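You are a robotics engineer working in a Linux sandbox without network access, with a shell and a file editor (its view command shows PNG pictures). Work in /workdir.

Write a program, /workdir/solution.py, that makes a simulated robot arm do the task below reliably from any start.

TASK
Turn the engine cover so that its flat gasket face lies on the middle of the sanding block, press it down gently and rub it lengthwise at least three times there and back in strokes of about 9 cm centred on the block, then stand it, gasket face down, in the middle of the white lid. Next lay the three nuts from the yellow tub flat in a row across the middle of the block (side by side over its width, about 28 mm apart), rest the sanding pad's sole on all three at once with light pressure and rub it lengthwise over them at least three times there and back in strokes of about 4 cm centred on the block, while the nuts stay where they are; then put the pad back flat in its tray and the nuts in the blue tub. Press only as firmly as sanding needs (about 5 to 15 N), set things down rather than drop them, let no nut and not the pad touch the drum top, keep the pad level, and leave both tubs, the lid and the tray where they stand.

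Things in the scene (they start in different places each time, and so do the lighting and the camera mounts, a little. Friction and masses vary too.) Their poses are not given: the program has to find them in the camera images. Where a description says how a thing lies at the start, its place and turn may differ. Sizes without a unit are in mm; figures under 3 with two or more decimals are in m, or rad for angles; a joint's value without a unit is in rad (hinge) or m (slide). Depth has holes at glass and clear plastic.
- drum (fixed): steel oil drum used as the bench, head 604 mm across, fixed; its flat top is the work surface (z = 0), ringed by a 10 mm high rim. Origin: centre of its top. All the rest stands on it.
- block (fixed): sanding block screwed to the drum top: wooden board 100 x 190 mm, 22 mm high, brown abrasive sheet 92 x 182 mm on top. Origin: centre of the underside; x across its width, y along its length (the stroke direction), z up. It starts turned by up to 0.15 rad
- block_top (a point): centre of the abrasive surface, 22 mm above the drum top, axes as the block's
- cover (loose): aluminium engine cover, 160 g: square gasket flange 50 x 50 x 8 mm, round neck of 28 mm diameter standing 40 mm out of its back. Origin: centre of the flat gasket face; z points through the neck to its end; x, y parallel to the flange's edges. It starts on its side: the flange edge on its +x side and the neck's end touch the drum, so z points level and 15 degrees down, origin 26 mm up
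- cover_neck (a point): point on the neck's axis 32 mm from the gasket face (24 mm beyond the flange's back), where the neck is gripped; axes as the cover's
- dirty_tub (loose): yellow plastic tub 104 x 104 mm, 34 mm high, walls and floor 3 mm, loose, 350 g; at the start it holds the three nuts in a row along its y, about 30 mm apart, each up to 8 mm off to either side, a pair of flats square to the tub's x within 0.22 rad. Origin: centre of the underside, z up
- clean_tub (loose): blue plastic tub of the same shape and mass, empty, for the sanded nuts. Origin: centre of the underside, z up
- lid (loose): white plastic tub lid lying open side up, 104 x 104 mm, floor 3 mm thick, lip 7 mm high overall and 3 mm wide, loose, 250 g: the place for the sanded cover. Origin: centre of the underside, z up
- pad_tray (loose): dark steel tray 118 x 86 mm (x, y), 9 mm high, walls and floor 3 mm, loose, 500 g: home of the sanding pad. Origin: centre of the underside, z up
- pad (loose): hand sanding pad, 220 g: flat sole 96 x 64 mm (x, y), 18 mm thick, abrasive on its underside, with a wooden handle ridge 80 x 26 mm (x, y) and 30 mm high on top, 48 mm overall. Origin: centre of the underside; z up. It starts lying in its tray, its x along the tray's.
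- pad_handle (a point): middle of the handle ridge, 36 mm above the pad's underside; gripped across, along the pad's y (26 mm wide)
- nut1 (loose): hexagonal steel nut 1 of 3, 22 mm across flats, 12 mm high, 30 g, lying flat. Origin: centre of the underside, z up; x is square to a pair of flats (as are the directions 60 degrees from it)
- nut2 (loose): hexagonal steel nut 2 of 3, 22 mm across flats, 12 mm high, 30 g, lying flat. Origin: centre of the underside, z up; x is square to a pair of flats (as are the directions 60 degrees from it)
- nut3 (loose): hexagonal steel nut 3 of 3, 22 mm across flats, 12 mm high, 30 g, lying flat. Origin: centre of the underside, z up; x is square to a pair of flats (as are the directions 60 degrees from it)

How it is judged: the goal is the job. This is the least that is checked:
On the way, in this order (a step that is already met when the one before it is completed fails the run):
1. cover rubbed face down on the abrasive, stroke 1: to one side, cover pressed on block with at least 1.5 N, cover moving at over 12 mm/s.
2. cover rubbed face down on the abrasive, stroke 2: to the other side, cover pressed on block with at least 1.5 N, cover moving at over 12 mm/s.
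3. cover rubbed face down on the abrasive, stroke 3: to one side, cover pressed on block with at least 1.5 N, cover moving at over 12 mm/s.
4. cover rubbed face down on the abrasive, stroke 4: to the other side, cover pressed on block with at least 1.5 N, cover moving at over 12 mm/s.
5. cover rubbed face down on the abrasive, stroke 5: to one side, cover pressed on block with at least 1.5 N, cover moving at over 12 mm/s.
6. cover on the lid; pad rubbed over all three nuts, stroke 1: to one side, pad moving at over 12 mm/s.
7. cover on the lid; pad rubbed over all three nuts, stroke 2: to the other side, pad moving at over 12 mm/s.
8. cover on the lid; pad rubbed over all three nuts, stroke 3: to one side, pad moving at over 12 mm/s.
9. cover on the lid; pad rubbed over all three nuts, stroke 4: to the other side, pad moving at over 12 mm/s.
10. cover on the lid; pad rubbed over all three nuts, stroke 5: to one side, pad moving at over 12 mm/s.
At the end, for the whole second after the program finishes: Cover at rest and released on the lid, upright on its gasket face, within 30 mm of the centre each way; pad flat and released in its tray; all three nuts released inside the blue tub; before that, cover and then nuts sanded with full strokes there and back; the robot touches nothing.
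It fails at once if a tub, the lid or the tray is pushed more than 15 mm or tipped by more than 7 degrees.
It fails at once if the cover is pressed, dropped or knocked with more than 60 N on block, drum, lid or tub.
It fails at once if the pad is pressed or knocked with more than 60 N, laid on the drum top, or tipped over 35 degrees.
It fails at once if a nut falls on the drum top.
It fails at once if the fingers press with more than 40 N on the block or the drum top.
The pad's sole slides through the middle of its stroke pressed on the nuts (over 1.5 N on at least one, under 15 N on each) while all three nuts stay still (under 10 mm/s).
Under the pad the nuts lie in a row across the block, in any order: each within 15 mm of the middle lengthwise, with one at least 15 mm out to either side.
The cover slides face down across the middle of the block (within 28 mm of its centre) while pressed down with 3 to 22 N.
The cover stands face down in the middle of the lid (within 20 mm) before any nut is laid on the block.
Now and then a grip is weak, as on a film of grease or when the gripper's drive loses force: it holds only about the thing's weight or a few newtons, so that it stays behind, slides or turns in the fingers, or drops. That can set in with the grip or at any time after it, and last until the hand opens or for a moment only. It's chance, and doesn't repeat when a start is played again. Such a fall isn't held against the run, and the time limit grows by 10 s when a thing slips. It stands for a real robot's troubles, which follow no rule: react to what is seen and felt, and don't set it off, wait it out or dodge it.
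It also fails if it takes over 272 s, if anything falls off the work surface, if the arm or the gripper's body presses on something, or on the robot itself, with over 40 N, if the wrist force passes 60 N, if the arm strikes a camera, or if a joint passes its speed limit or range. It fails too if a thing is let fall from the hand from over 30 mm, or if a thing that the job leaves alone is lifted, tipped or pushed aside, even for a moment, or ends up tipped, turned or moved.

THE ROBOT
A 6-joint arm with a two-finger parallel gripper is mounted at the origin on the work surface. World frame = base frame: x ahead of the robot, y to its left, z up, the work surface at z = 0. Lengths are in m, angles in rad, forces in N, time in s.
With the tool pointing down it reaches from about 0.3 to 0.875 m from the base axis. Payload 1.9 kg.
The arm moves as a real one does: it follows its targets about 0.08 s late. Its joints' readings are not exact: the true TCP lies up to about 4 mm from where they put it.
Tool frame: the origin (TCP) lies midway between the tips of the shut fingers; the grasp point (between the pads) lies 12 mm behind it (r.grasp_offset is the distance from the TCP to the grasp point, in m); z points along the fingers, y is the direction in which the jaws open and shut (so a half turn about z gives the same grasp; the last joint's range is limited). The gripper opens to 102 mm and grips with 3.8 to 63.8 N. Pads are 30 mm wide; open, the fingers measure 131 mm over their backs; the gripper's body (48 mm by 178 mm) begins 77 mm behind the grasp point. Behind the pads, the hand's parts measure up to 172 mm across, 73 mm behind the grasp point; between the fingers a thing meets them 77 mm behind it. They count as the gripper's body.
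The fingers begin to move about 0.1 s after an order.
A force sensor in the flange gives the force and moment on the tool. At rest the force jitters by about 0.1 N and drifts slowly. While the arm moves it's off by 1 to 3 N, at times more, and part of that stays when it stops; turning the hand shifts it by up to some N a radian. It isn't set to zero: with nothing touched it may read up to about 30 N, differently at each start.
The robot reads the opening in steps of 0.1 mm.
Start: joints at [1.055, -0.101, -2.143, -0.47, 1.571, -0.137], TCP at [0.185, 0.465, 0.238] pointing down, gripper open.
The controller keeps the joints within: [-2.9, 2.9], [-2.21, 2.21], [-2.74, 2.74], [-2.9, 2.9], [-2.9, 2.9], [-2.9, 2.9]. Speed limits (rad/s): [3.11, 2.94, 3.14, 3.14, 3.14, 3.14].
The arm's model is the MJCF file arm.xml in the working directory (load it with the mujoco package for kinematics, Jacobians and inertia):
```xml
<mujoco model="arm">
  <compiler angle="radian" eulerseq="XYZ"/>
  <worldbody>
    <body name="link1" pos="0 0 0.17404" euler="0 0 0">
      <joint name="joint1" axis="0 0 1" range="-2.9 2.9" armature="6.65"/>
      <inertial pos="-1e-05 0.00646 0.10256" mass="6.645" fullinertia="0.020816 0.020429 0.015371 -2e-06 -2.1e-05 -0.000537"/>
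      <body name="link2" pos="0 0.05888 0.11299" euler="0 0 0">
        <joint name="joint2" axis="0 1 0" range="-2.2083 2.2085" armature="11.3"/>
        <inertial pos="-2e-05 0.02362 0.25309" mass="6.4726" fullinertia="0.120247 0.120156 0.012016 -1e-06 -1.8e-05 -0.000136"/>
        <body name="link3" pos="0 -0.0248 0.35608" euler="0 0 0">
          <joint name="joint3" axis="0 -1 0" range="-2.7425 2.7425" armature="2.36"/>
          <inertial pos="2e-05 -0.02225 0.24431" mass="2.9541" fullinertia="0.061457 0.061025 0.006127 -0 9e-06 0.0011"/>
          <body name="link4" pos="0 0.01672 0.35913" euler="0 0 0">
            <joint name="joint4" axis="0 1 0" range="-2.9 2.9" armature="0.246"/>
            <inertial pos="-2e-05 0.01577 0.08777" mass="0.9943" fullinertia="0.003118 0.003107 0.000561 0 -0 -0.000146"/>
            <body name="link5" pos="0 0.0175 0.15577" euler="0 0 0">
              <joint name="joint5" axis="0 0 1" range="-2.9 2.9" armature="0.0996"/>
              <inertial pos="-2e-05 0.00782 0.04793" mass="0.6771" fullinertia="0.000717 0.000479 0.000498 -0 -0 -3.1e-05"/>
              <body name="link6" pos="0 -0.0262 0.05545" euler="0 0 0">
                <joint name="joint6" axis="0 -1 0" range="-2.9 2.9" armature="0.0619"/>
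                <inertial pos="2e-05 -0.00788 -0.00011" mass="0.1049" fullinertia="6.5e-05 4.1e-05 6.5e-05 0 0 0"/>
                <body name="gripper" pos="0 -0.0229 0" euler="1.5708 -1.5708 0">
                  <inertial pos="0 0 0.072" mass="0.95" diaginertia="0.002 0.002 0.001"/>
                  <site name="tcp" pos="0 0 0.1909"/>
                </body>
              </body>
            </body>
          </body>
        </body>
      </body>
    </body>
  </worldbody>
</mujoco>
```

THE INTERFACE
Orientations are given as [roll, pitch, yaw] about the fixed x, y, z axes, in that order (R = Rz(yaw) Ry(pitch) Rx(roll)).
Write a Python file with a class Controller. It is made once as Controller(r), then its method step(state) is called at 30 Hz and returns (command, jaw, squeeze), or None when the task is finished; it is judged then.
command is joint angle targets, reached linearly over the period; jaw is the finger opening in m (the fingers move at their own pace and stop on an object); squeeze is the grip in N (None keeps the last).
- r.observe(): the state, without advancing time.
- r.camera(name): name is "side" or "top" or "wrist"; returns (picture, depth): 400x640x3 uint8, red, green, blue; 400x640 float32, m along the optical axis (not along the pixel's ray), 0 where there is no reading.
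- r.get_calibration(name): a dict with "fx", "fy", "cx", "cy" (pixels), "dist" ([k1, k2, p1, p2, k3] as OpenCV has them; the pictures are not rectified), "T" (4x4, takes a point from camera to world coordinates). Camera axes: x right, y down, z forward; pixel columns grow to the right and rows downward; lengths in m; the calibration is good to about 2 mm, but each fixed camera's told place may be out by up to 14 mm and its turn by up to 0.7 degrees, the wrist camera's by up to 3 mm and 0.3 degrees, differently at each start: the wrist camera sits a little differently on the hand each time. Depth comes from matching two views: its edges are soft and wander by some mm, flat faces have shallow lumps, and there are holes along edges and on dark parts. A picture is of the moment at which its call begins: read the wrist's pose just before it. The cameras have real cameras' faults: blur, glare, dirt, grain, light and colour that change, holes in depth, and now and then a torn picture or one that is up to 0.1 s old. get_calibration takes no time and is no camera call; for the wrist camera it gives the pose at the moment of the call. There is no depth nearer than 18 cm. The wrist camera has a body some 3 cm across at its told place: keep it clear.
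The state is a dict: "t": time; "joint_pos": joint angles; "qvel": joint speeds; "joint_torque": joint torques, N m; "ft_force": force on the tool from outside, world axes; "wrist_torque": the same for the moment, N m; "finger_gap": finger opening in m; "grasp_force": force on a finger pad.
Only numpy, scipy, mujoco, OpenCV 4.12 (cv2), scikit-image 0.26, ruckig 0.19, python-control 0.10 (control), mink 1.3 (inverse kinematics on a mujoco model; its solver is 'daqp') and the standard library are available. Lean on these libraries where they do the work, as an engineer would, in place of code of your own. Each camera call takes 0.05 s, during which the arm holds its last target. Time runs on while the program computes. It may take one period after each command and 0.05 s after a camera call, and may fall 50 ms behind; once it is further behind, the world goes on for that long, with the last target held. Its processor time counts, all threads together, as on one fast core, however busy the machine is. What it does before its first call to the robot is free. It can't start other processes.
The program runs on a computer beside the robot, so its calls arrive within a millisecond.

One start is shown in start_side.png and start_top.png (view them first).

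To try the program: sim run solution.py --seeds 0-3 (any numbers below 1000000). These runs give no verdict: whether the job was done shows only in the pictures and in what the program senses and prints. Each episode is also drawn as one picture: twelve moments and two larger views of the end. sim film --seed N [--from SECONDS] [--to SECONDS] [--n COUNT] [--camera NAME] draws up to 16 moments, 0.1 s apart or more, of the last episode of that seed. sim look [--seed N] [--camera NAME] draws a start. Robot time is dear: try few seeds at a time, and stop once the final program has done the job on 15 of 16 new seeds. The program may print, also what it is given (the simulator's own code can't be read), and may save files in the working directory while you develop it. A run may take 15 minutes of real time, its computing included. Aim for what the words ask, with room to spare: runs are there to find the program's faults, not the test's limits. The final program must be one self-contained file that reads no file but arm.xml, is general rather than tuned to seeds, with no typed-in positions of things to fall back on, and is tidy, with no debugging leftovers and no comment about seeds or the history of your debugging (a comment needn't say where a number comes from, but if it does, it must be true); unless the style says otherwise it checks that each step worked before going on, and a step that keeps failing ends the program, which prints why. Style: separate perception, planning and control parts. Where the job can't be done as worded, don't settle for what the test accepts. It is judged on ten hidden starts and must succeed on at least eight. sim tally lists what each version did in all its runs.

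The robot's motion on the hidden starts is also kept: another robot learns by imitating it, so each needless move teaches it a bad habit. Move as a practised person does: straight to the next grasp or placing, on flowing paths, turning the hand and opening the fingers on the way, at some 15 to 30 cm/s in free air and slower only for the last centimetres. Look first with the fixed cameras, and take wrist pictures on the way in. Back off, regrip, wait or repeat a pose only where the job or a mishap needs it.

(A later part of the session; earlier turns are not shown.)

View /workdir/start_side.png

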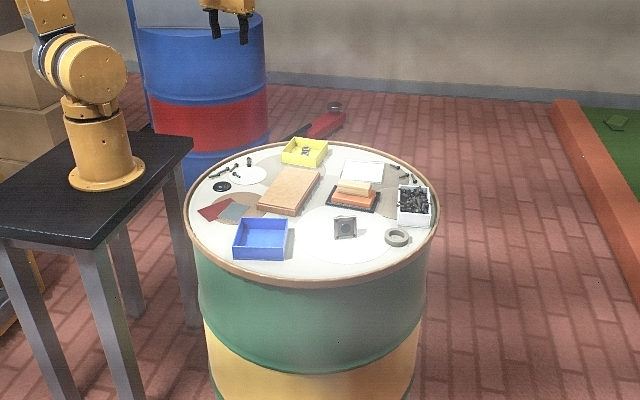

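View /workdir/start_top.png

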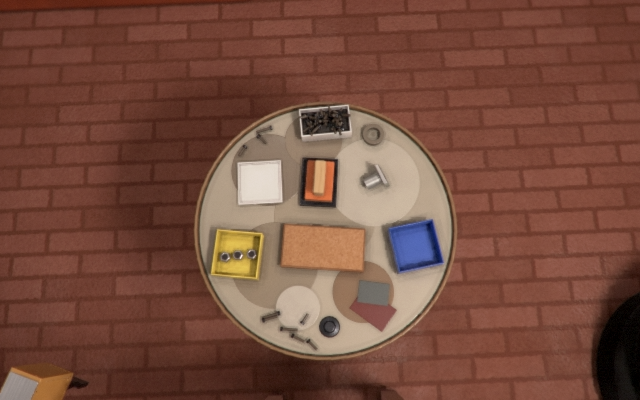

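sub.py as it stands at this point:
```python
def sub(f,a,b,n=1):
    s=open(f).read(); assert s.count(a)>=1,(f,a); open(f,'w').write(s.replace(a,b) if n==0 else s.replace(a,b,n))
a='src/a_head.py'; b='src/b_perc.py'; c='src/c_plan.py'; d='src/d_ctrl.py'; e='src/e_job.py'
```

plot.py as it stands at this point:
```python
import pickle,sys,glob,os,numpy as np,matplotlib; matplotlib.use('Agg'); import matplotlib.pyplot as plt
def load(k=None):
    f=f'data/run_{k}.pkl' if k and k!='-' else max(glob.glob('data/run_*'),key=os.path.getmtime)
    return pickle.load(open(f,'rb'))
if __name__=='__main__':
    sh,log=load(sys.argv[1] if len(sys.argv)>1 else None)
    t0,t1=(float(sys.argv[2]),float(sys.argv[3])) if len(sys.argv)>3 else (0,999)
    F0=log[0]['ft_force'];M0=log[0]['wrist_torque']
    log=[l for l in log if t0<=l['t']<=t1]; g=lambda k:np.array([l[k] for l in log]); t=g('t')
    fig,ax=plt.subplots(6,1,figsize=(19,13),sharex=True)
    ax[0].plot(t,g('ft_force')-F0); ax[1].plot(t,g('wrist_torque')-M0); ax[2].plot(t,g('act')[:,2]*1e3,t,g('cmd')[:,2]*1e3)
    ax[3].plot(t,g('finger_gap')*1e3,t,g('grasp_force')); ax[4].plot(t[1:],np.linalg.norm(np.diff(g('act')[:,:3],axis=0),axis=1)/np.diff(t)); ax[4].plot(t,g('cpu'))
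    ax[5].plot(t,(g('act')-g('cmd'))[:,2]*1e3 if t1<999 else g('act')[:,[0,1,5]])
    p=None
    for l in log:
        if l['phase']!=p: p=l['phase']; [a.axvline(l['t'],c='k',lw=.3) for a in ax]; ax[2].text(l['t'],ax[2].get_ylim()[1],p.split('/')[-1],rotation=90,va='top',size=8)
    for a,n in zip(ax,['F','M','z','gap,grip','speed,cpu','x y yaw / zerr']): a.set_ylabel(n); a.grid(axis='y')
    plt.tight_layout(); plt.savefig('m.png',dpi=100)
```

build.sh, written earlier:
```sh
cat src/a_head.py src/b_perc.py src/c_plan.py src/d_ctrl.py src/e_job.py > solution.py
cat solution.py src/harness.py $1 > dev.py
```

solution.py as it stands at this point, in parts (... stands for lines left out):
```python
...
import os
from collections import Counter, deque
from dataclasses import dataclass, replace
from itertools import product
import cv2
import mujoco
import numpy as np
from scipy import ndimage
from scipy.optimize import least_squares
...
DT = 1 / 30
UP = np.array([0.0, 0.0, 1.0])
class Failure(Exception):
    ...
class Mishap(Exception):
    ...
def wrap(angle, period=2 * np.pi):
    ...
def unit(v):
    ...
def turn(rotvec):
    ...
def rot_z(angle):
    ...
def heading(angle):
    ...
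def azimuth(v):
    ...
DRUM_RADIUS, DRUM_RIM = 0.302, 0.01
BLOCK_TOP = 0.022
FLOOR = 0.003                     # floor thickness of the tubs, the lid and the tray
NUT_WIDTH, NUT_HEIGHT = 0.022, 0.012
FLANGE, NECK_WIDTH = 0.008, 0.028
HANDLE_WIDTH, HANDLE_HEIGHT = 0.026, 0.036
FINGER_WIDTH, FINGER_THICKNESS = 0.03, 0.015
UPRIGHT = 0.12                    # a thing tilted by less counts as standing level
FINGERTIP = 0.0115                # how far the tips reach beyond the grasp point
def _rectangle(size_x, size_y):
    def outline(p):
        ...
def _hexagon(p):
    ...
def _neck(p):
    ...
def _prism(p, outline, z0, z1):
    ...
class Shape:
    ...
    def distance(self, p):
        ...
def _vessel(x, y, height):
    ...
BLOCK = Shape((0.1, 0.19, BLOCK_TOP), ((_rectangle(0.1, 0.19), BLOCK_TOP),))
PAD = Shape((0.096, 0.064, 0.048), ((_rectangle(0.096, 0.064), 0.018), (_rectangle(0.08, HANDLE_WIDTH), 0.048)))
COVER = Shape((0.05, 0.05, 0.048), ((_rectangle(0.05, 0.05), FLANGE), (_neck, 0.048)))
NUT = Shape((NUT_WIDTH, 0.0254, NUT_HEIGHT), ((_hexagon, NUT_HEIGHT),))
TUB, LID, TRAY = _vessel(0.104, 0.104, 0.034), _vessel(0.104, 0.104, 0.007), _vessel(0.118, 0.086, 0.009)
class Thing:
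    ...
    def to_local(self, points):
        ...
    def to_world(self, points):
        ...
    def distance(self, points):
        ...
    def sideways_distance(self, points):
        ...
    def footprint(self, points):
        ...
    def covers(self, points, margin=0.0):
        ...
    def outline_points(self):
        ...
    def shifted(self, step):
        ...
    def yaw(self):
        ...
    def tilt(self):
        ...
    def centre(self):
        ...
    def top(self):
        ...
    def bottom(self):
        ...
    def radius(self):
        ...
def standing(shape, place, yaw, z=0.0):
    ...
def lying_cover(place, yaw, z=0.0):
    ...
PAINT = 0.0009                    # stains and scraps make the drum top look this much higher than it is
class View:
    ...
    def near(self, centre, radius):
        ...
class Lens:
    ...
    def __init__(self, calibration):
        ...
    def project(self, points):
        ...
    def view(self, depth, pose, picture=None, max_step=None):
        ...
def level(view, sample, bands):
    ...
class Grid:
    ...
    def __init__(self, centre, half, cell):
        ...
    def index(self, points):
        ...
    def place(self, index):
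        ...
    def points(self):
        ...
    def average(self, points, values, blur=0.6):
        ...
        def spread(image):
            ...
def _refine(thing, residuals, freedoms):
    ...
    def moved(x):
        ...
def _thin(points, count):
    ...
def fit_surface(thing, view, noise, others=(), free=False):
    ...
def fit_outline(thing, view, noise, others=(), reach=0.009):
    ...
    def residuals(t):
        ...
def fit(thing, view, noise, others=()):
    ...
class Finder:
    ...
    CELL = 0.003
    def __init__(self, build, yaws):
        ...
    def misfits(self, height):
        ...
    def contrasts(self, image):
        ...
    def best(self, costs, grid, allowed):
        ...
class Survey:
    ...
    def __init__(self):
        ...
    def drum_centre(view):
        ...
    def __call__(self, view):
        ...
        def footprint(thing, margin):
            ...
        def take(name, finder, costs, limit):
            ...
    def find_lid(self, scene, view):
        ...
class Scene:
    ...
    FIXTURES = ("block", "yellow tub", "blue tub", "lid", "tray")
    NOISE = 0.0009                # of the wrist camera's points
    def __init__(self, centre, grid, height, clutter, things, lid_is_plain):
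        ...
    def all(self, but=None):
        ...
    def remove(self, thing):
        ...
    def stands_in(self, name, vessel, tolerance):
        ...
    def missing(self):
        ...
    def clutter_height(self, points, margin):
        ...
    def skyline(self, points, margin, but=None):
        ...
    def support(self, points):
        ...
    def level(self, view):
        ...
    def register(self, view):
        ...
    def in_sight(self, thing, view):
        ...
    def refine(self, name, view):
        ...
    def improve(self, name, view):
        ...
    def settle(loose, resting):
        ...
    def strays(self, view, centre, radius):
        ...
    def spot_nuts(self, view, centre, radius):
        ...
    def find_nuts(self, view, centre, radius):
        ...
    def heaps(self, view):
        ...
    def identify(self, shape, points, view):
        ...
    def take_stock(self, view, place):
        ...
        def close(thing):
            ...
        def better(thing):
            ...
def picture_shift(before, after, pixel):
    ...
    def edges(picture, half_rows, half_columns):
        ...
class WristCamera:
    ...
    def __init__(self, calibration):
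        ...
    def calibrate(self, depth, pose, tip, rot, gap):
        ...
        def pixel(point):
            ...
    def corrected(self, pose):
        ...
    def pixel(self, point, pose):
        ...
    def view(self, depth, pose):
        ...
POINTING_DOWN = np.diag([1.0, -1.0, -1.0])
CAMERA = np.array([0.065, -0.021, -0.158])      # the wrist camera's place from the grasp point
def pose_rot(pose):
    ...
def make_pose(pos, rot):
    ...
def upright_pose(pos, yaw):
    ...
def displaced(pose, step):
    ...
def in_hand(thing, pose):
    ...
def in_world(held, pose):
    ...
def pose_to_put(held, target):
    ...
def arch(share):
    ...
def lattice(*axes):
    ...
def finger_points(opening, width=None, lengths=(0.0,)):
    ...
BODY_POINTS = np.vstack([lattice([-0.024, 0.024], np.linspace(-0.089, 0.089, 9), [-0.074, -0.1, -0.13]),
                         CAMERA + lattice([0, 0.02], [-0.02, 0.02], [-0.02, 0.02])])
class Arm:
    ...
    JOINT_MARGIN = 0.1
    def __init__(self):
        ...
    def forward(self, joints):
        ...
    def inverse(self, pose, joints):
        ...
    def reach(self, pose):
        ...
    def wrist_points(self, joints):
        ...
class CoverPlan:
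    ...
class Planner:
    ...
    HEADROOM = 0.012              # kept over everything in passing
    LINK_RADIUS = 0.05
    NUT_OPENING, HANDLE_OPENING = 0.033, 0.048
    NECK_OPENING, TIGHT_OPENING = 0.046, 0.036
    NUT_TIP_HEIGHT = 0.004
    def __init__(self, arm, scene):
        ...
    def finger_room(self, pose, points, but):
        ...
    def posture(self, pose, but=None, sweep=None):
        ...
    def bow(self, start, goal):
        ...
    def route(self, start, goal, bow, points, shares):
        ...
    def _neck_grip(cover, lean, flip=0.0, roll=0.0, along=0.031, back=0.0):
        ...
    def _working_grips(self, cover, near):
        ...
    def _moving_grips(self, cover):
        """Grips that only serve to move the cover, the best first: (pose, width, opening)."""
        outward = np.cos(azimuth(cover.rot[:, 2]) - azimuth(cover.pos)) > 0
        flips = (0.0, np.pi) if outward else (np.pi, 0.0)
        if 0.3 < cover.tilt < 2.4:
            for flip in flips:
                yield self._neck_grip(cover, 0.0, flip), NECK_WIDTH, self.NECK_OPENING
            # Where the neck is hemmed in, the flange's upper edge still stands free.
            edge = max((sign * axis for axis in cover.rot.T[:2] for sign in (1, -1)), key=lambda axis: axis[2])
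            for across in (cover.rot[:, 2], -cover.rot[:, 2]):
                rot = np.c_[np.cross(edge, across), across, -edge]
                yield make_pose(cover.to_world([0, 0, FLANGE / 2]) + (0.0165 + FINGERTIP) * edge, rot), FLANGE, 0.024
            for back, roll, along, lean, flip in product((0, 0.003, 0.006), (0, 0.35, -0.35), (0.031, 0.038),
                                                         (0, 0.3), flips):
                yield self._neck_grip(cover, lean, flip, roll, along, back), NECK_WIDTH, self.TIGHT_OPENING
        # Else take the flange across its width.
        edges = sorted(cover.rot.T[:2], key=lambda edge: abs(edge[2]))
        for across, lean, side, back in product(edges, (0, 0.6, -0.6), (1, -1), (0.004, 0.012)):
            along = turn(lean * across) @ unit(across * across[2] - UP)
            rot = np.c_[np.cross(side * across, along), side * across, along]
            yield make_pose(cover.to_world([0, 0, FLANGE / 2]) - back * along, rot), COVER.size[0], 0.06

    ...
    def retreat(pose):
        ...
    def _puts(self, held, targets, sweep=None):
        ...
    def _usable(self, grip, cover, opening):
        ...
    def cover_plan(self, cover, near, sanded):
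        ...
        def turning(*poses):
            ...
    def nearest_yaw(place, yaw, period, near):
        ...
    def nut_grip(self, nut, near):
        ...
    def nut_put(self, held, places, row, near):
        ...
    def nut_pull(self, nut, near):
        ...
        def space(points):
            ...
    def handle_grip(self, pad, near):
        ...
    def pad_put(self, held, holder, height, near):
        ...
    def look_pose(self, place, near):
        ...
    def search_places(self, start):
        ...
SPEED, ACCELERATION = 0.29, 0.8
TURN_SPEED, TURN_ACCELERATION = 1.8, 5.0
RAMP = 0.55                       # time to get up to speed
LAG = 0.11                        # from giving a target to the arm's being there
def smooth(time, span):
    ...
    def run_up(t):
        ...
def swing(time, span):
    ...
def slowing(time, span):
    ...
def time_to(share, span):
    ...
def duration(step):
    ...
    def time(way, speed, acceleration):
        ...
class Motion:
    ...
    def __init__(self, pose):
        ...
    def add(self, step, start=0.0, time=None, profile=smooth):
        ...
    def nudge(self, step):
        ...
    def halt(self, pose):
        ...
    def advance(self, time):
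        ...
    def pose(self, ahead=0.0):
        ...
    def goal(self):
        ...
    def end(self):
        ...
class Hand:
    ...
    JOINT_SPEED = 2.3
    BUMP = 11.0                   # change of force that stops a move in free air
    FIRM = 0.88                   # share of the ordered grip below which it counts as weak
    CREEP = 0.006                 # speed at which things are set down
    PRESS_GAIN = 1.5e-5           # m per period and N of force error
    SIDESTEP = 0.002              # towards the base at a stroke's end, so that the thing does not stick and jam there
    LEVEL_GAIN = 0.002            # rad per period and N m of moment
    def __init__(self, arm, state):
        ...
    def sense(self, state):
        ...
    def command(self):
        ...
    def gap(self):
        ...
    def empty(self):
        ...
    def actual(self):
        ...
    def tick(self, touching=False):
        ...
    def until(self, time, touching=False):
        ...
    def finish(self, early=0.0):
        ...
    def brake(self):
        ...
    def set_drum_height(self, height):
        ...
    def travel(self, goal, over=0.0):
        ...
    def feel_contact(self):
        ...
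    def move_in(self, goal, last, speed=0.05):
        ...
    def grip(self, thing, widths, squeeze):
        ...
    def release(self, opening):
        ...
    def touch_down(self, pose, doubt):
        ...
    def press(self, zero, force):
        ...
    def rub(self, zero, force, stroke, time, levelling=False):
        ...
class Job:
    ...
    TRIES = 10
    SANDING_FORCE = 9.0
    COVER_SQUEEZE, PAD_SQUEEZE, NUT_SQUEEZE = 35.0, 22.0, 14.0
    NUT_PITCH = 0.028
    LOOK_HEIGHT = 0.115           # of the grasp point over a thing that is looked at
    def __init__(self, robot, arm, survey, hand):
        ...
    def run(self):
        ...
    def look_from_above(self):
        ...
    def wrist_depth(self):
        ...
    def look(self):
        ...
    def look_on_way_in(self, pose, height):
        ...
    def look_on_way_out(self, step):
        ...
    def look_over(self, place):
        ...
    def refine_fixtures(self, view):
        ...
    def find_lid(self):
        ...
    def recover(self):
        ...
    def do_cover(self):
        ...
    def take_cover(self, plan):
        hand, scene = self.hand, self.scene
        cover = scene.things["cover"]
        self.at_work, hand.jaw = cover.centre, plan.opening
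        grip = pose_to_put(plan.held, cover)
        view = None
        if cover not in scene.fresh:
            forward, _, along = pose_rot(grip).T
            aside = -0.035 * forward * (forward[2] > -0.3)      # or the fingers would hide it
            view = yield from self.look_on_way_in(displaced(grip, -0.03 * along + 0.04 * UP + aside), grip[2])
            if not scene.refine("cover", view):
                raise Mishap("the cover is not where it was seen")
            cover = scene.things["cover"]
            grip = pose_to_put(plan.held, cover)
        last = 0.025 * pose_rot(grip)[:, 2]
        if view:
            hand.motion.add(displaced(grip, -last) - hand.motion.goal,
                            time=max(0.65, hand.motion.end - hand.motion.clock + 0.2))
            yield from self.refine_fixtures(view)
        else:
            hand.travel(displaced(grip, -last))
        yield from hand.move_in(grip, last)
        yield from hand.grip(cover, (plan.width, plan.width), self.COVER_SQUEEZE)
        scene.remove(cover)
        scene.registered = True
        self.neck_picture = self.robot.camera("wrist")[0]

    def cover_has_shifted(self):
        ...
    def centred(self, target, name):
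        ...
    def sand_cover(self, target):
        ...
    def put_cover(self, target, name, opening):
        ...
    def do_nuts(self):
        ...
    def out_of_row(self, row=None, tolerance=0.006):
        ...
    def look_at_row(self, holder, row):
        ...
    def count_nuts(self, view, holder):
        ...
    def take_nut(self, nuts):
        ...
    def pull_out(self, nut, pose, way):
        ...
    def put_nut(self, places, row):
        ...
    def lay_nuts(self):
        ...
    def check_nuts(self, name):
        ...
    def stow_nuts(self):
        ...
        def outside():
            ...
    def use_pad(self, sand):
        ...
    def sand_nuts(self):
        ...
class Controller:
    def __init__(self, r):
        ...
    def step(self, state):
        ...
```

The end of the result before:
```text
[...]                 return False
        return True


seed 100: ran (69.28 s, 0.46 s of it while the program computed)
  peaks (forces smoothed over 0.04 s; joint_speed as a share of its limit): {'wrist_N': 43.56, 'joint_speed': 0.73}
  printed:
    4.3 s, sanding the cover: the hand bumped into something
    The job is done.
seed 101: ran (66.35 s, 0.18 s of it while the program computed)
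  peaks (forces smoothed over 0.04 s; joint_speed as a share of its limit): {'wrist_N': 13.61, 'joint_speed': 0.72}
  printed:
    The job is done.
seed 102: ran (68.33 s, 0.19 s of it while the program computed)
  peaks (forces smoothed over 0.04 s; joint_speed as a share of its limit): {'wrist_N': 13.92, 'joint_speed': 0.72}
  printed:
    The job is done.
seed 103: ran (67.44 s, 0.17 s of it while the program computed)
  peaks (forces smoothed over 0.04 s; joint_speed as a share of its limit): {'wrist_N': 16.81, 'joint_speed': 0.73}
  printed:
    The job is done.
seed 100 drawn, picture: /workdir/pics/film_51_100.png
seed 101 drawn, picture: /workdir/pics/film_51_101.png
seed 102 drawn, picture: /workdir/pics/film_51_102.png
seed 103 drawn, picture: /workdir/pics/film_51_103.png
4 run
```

```bash
cd /workdir && sim film --seed 100 --from 3.7 --to 4.5 --n 6 --camera wrist; sim film --seed 100 --from 3.7 --to 4.5 --n 6 --camera side;  sim film --seed 100 --from 0 --to 6 --n 6 --camera top; python - <<'E'
import cv2,glob,os,numpy as np
fs=sorted(glob.glob('pics/part_*_100.png'),key=os.path.getmtime)[-3:]; ims=[cv2.imread(f) for f in fs]; print([i.shape for i in ims]); cv2.imwrite('m.png',np.vstack(ims))
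E
```

View /workdir/m.png

```text
picture: /workdir/pics/part_7_100.png
picture: /workdir/pics/part_8_100.png
picture: /workdir/pics/part_9_100.png
[(600, 1200, 3), (600, 1200, 3), (600, 1200, 3)]
```

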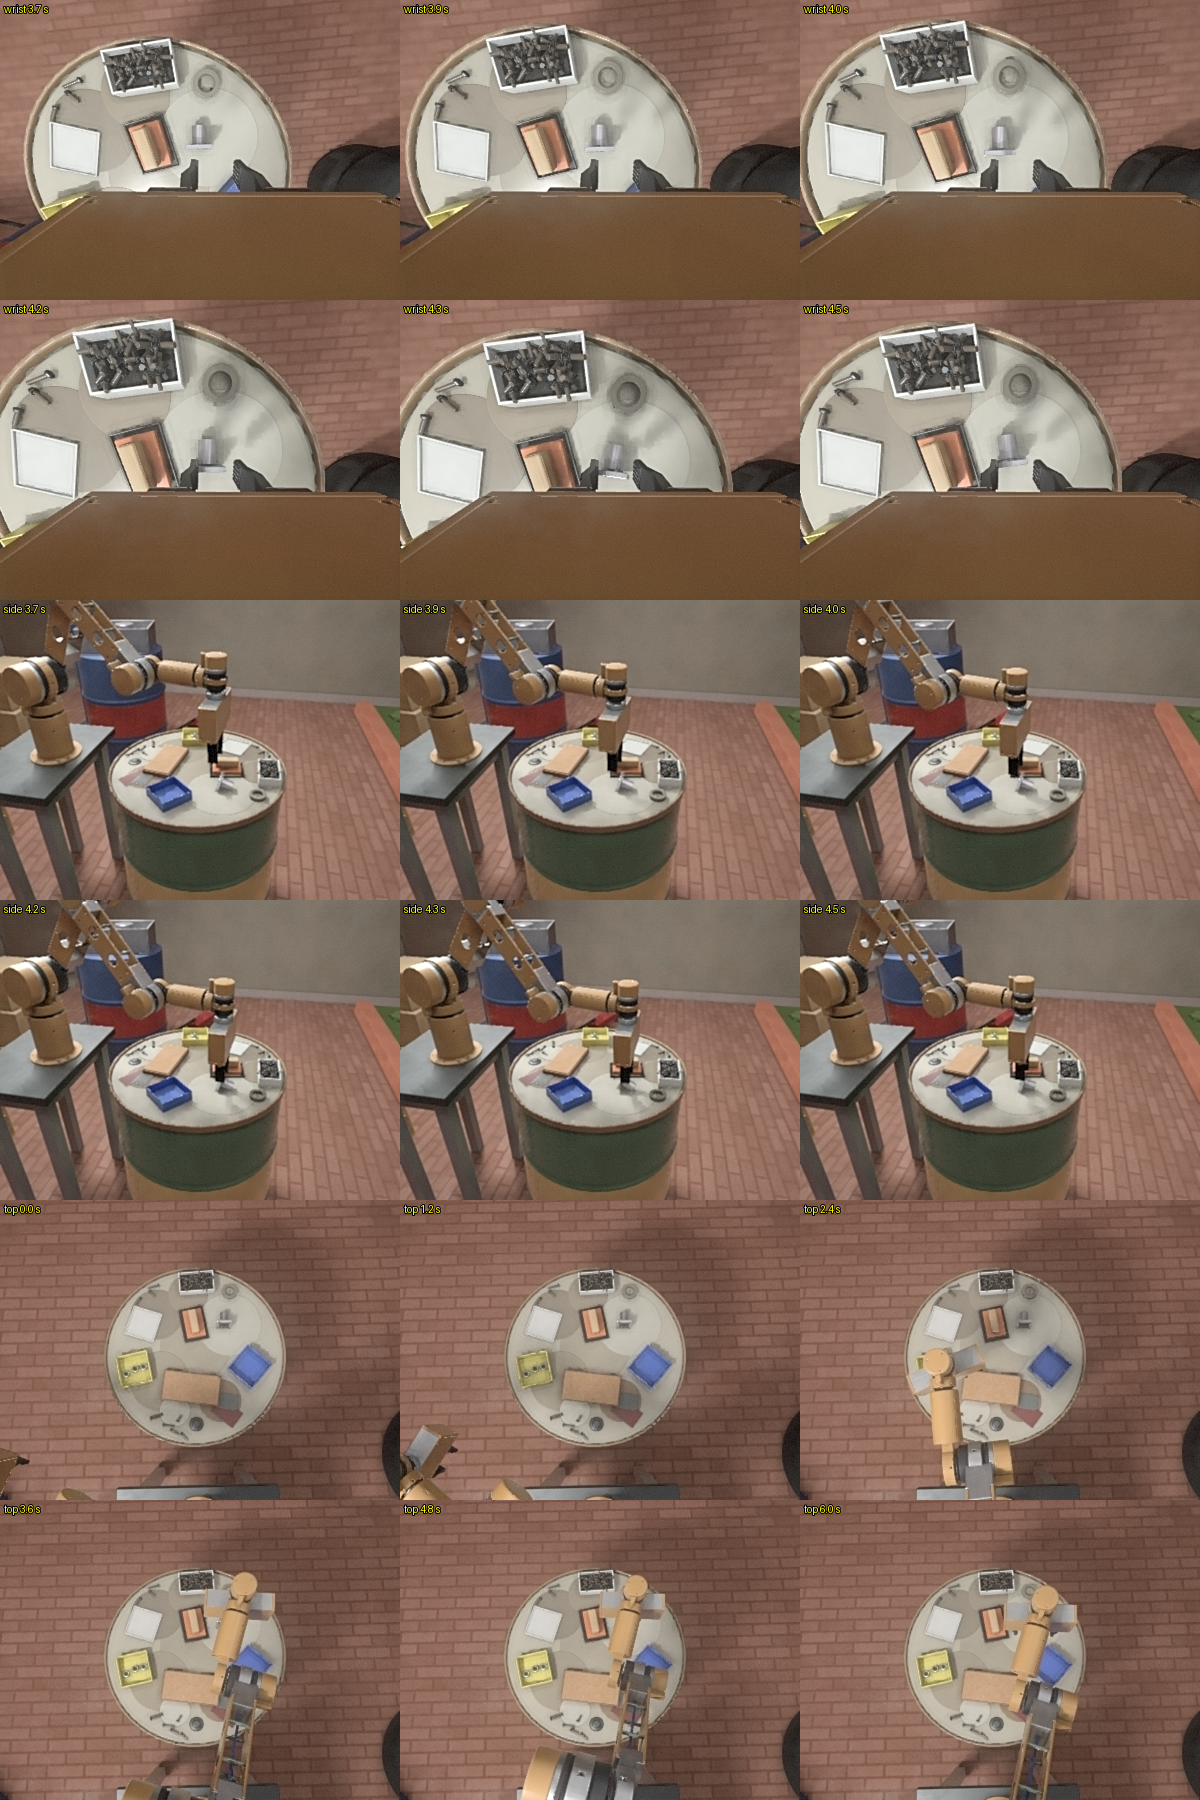

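```bash
cd /workdir && python - <<'E'
from sub import *
sub(e,'''            hand.motion.add(displaced(grip, -last) - hand.motion.goal,
                            time=max(0.65, hand.motion.end - hand.motion.clock + 0.2))
''','''            # Get in line with the neck before the fingers are as low as the flange.
            step = displaced(grip, -last) - hand.motion.goal
            in_line = hand.motion.add(step * [1, 1, 0, 1, 1, 1])
            hand.motion.add(step[2] * UP, in_line - 0.25, 0.6)
''')
E
cat > h_clear.py <<'E'
_m = dict(best=(9,))
def HOOK(s, st, ph, dt, out):
    sc = s.job.scene
    if sc and 'cover' in sc.things and ph.endswith('move_in') and 'cover' in ph:
        p = s.hand.actual; pts = finger_points(s.hand.gap, lengths=(0, .005, .01, .02, .03)) @ pose_rot(p).T + p[:3]
        d = sc.things['cover'].distance(pts).min()
        print('%.2f %.1f' % (st['t'], d * 1e3), end=' | ')
    return None if ph.endswith('grip') else out
E
sh build.sh h_clear.py; sim run dev.py --seeds 100,3 2>&1 | tail -20; python plot.py -
```

```text
seed 100: ran (6.61 s, 0.41 s of it while the program computed)
  peaks (forces smoothed over 0.04 s; joint_speed as a share of its limit): {'wrist_N': 1.47, 'joint_speed': 0.22}
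  printed:
    3.98 39.6 | 4.01 35.3 | 4.04 31.3 | 4.08 28.0 | 4.11 26.1 | 4.14 25.2 | 4.17 25.2 | 4.21 25.2 | 4.24 25.7 | 4.28 25.8 | 4.31 25.8 | 4.34 25.2 | 4.38 23.3 | 4.41 20.5 | 4.44 16.7 | 4.47 12.4 | 4.51 7.6 | 4.54 2.5 | 4.58 1.5 | 4.61 1.1 | 4.64 0.5 | 4.67 1.1 | 4.71 0.3 | 4.74 -0.5 | 4.78 -0.0 | 4.81 0.5 | 4.84 1.1 | 4.88 1.8 | 4.91 2.5 | 4.94 2.2 | 4.97 1.1 | 5.01 1.5 | 5.04 1.9 | 5.08 2.2 | 5.11 2.5 | 5.14 2.7 | 5.17 3.0 | 5.21 3.2 | 5.24 3.3 | 5.28 3.5 | saved 339458
seed 3: ran (6.14 s, 0.21 s of it while the program computed)
  peaks (forces smoothed over 0.04 s; joint_speed as a share of its limit): {'wrist_N': 1.25, 'joint_speed': 0.21}
  printed:
    3.81 49.5 | 3.84 45.6 | 3.88 41.8 | 3.91 37.8 | 3.94 33.6 | 3.98 29.4 | 4.01 25.0 | 4.04 21.2 | 4.08 18.6 | 4.11 15.5 | 4.14 13.4 | 4.17 12.1 | 4.21 11.4 | 4.24 11.0 | 4.28 10.7 | 4.31 10.6 | 4.34 10.4 | 4.38 9.6 | 4.41 8.8 | 4.44 8.3 | 4.47 8.1 | 4.51 8.2 | 4.54 8.5 | 4.58 8.8 | 4.61 8.8 | 4.64 8.3 | 4.67 7.8 | 4.71 7.5 | 4.74 7.2 | 4.78 7.0 | 4.81 6.9 | saved 338424
seed 3 drawn, picture: /workdir/pics/film_53_3.png
seed 100 drawn, picture: /workdir/pics/film_53_100.png
2 run
```

```bash
cd /workdir && python - <<'E'
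from sub import *
sub(c,'''            for flip in flips:
                yield self._neck_grip(cover, 0.0, flip), NECK_WIDTH, self.NECK_OPENING
''','''            for (lean, along), flip in product(((0.2, 0.033), (0.0, 0.037)), flips):      # clear of the overhanging flange
                yield self._neck_grip(cover, lean, flip, along=along), NECK_WIDTH, self.NECK_OPENING
''')
sub(c,"(0.031, 0.038)","(0.035, 0.04)")
E
sh build.sh h_clear.py; cat t9.py; OMP_NUM_THREADS=1 timeout 3000 python t9.py | tail -15
```

```text
from solution import *
from t5 import survey,arm
import glob,pickle,copy,sys
from multiprocessing import Pool
np.set_printoptions(precision=2,suppress=True,linewidth=170)
def case(args):
    f,seed=args; sh=pickle.load(open(f,'rb')); sh=sh[0] if isinstance(sh,tuple) else sh; sc0=survey(sh); rng=np.random.default_rng(seed); out=[]
    for k in range(18):
        sc=copy.copy(sc0); sc.things=dict(sc0.things); P=Planner(arm,sc)
        c=sc.things['cover']=lying_cover(sc0.things['cover'].centre,(k+rng.random())*np.pi/9)
        if min(t.distance(c.outline_points()).min() for t in sc.all(c))<0.004: continue
        st=dict(sh[0]['st']); h=Hand(arm,st); h.planner=P; res=dict(body=1,link=1,cover=1,v=0,n=0,j6=0); where={}
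        def play(name):
            while h.motion.moves:
                q0=h.joints; h.command(); res['v']=max(res['v'],np.abs(h.joints-q0).max()/DT); res['j6']=max(res['j6'],abs(h.joints[5]))
                p=h.motion.pose(); R=pose_rot(p); b=BODY_POINTS@R.T+p[:3]; w=arm.wrist_points(h.joints)
                vals=dict(body=np.min(b[:,2]-sc.skyline(b,.008)),link=np.min(w[:,2]-.05-sc.skyline(w,.05)))
                if h.held: o=in_world(h.held,p).outline_points(); vals['cover']=min(t.distance(o).min() for t in sc.all())
                for kk,v in vals.items():
                    if v<res[kk]: res[kk]=v; where[kk]=name
        try:
            while True:
                res['n']+=1
                if res['n']>3: raise Failure('loop')
                c=sc.things['cover']; name='plan'; p=P.cover_plan(c,h.motion.goal[5],False); g=pose_to_put(p.held,c); fw,_,al=pose_rot(g).T; h.jaw=p.opening; st['finger_gap']=p.opening
                name='in'; h.travel(displaced(g,-.03*al+.04*UP-.035*fw*(fw[2]>-.3)),over=g[2]+.115); play(name); h.motion.add(g-h.motion.goal); play(name)
                h.held=p.held; sc.remove(c); name='block'; h.travel(displaced(pose_to_put(p.held,p.on_block),.016*UP)); play(name); h.motion.add(-.0155*UP); play(name)
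                if p.on_lid: break
                h.held=None; sc.things['cover']=p.on_block
            for s in (.5,-1,.5): name='rub'; h.motion.add(s*.09*sc.things['block'].rot[:,1],time=.9*abs(s)**.5,profile=swing); play(name)
            name='lid'; h.travel(displaced(pose_to_put(p.held,p.on_lid),.016*UP)); play(name); h.motion.add(-.0155*UP); play(name)
            h.held=None; sc.things['cover']=p.on_lid; name='out'; h.motion.add(P.retreat(h.motion.goal)); play(name)
            if k%2: name='over'; h.travel(P.look_pose(p.on_lid.centre,h.motion.goal[5])); play(name)
            t=sc.things['yellow tub']; y=P.nearest_yaw(t.pos,t.yaw+np.pi/2,np.pi,h.motion.goal[5]); name='yellow'; h.travel(upright_pose(t.pos-.03*heading(y)+.065*UP,y),over=.13); play(name)
            out.append((f,k,'ok',res,where,h.motion.clock))
        except Failure as e: out.append((f,k,name+': '+str(e),res,h.joints,0))
    return out
if __name__=='__main__':
    fs=sorted(glob.glob('data/top*'))+sorted(glob.glob('data/probe*'))+['data/run_321990.pkl','data/run_345619.pkl']
    with Pool(4) as p: R=sum(p.map(case,[(f,i) for i,f in enumerate(fs)]),[])
    ok=[r for r in R if r[2]=='ok']; print(len(R),len(ok),'relay',np.mean([r[3]['n']>1 for r in ok]),'time',np.percentile([r[5] for r in ok],[50,95]))
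    for r in R:
        if r[2]!='ok': print(r)
    for k in ('body','link','cover'): print(k,[(round(r[3][k]*1e3,1),r[4][k]) for r in sorted(ok,key=lambda r:r[3][k])[:8]])
    print('v',np.percentile([r[3]['v'] for r in ok],[50,90,100]),'j6',max(r[3]['j6'] for r in ok))
468 468 relay 0.22008547008547008 time [14.17 19.74]
body [(np.float64(8.9), 'in'), (np.float64(8.9), 'in'), (np.float64(8.9), 'in'), (np.float64(8.9), 'in'), (np.float64(8.9), 'in'), (np.float64(8.9), 'in'), (np.float64(8.9), 'in'), (np.float64(8.9), 'in')]
link [(np.float64(2.5), 'rub'), (np.float64(3.8), 'out'), (np.float64(8.7), 'in'), (np.float64(8.9), 'in'), (np.float64(10.6), 'in'), (np.float64(10.9), 'in'), (np.float64(11.1), 'in'), (np.float64(11.5), 'in')]
cover [(np.float64(0.1), 'block'), (np.float64(0.1), 'block'), (np.float64(0.1), 'block'), (np.float64(0.1), 'block'), (np.float64(0.1), 'block'), (np.float64(0.1), 'block'), (np.float64(0.1), 'block'), (np.float64(0.1), 'block')]
v [2.14 2.29 2.3 ] j6 2.799996415183466
```

```bash
cd /workdir && sh build.sh && md5sum solution.py && sim run solution.py --seeds 100,104,105,106,107 2>&1 | tail -60
```

```text
ba56fe50a423cc4139b046a006546881  solution.py
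seed 100: ran (73.63 s, 0.4 s of it while the program computed)
  peaks (forces smoothed over 0.04 s; joint_speed as a share of its limit): {'wrist_N': 15.53, 'joint_speed': 0.71}
  printed:
    The job is done.
seed 104: ran (67.55 s, 0.18 s of it while the program computed)
  peaks (forces smoothed over 0.04 s; joint_speed as a share of its limit): {'wrist_N': 20.86, 'joint_speed': 0.72}
  printed:
    The job is done.
seed 105: ran (85.29 s, 0.39 s of it while the program computed)
  peaks (forces smoothed over 0.04 s; joint_speed as a share of its limit): {'wrist_N': 23.37, 'joint_speed': 0.72}
  printed:
    4.9 s, sanding the cover: the grip went weak on lifting
    34.8 s, sanding the nuts: the grip went weak on lifting
    44.4 s, sanding the nuts: the grip went weak on lifting
    The job is done.
seed 106: ran (72.67 s, 0.23 s of it while the program computed)
  peaks (forces smoothed over 0.04 s; joint_speed as a share of its limit): {'wrist_N': 24.26, 'joint_speed': 0.72}
  printed:
    The job is done.
seed 107: ran (67.14 s, 0.21 s of it while the program computed)
  peaks (forces smoothed over 0.04 s; joint_speed as a share of its limit): {'wrist_N': 14.41, 'joint_speed': 0.72}
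  printed:
    The job is done.
seed 100 drawn, picture: /workdir/pics/film_58_100.png
seed 104 drawn, picture: /workdir/pics/film_58_104.png
seed 105 drawn, picture: /workdir/pics/film_58_105.png
seed 106 drawn, picture: /workdir/pics/film_58_106.png
seed 107 drawn, picture: /workdir/pics/film_58_107.png
5 run
```

```bash
cd /workdir && cat > ends.py <<'E'
import cv2,glob,os,sys,numpy as np
ims=[]
for s in sys.argv[1:]:
    im=cv2.imread(max(glob.glob(f'pics/film_*_{s}.png'),key=os.path.getmtime))[675:]
    r=np.hstack([im[:300,:600],cv2.resize(im[60:400,730:1070],(300,300))]); cv2.putText(r,s,(5,290),0,.9,(0,255,255),2); ims.append(r)
if len(ims)%2: ims.append(ims[0]*0)
cv2.imwrite('m.png',np.vstack([np.hstack(ims[i:i+2]) for i in range(0,len(ims),2)]))
E
python ends.py 100 101 102 103 104 105 106 107; sim film --seed 104 --from 7 --to 11 --n 4 --camera wrist;  sim film --seed 104 --from 42 --to 45 --n 4 --camera side
```

View /workdir/m.png

```text
picture: /workdir/pics/part_10_104.png
picture: /workdir/pics/part_11_104.png
```

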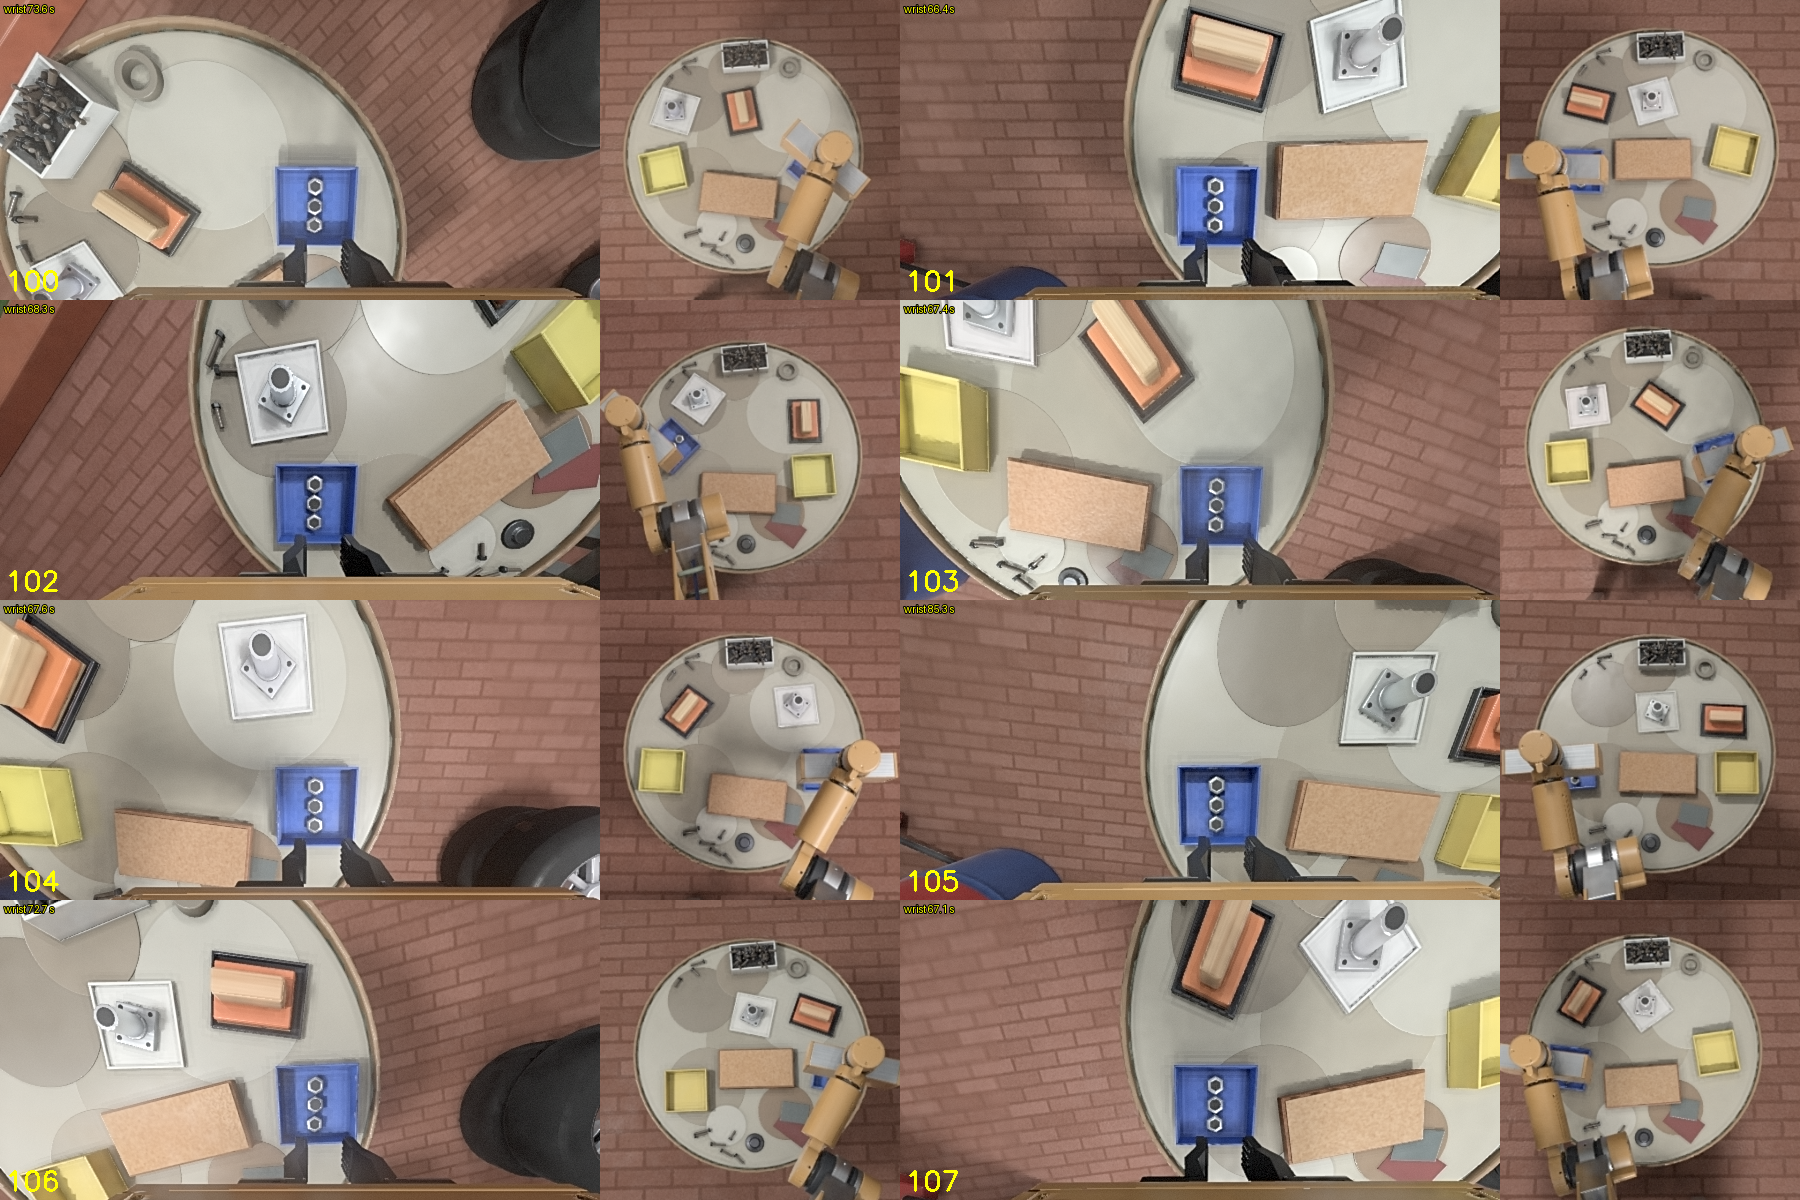

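```bash
cd /workdir && sim run dev.py --seeds 106 2>&1 | tail; python plot.py -
```

View /workdir/m.png

```text
seed 106: ran (77.83 s, 0.32 s of it while the program computed)
  peaks (forces smoothed over 0.04 s; joint_speed as a share of its limit): {'wrist_N': 24.48, 'joint_speed': 0.72}
  printed:
    43.5 s, sanding the nuts: the grip went weak on lifting
    The job is done.
    saved 317575
seed 106 drawn, picture: /workdir/pics/film_59_106.png
1 run
```

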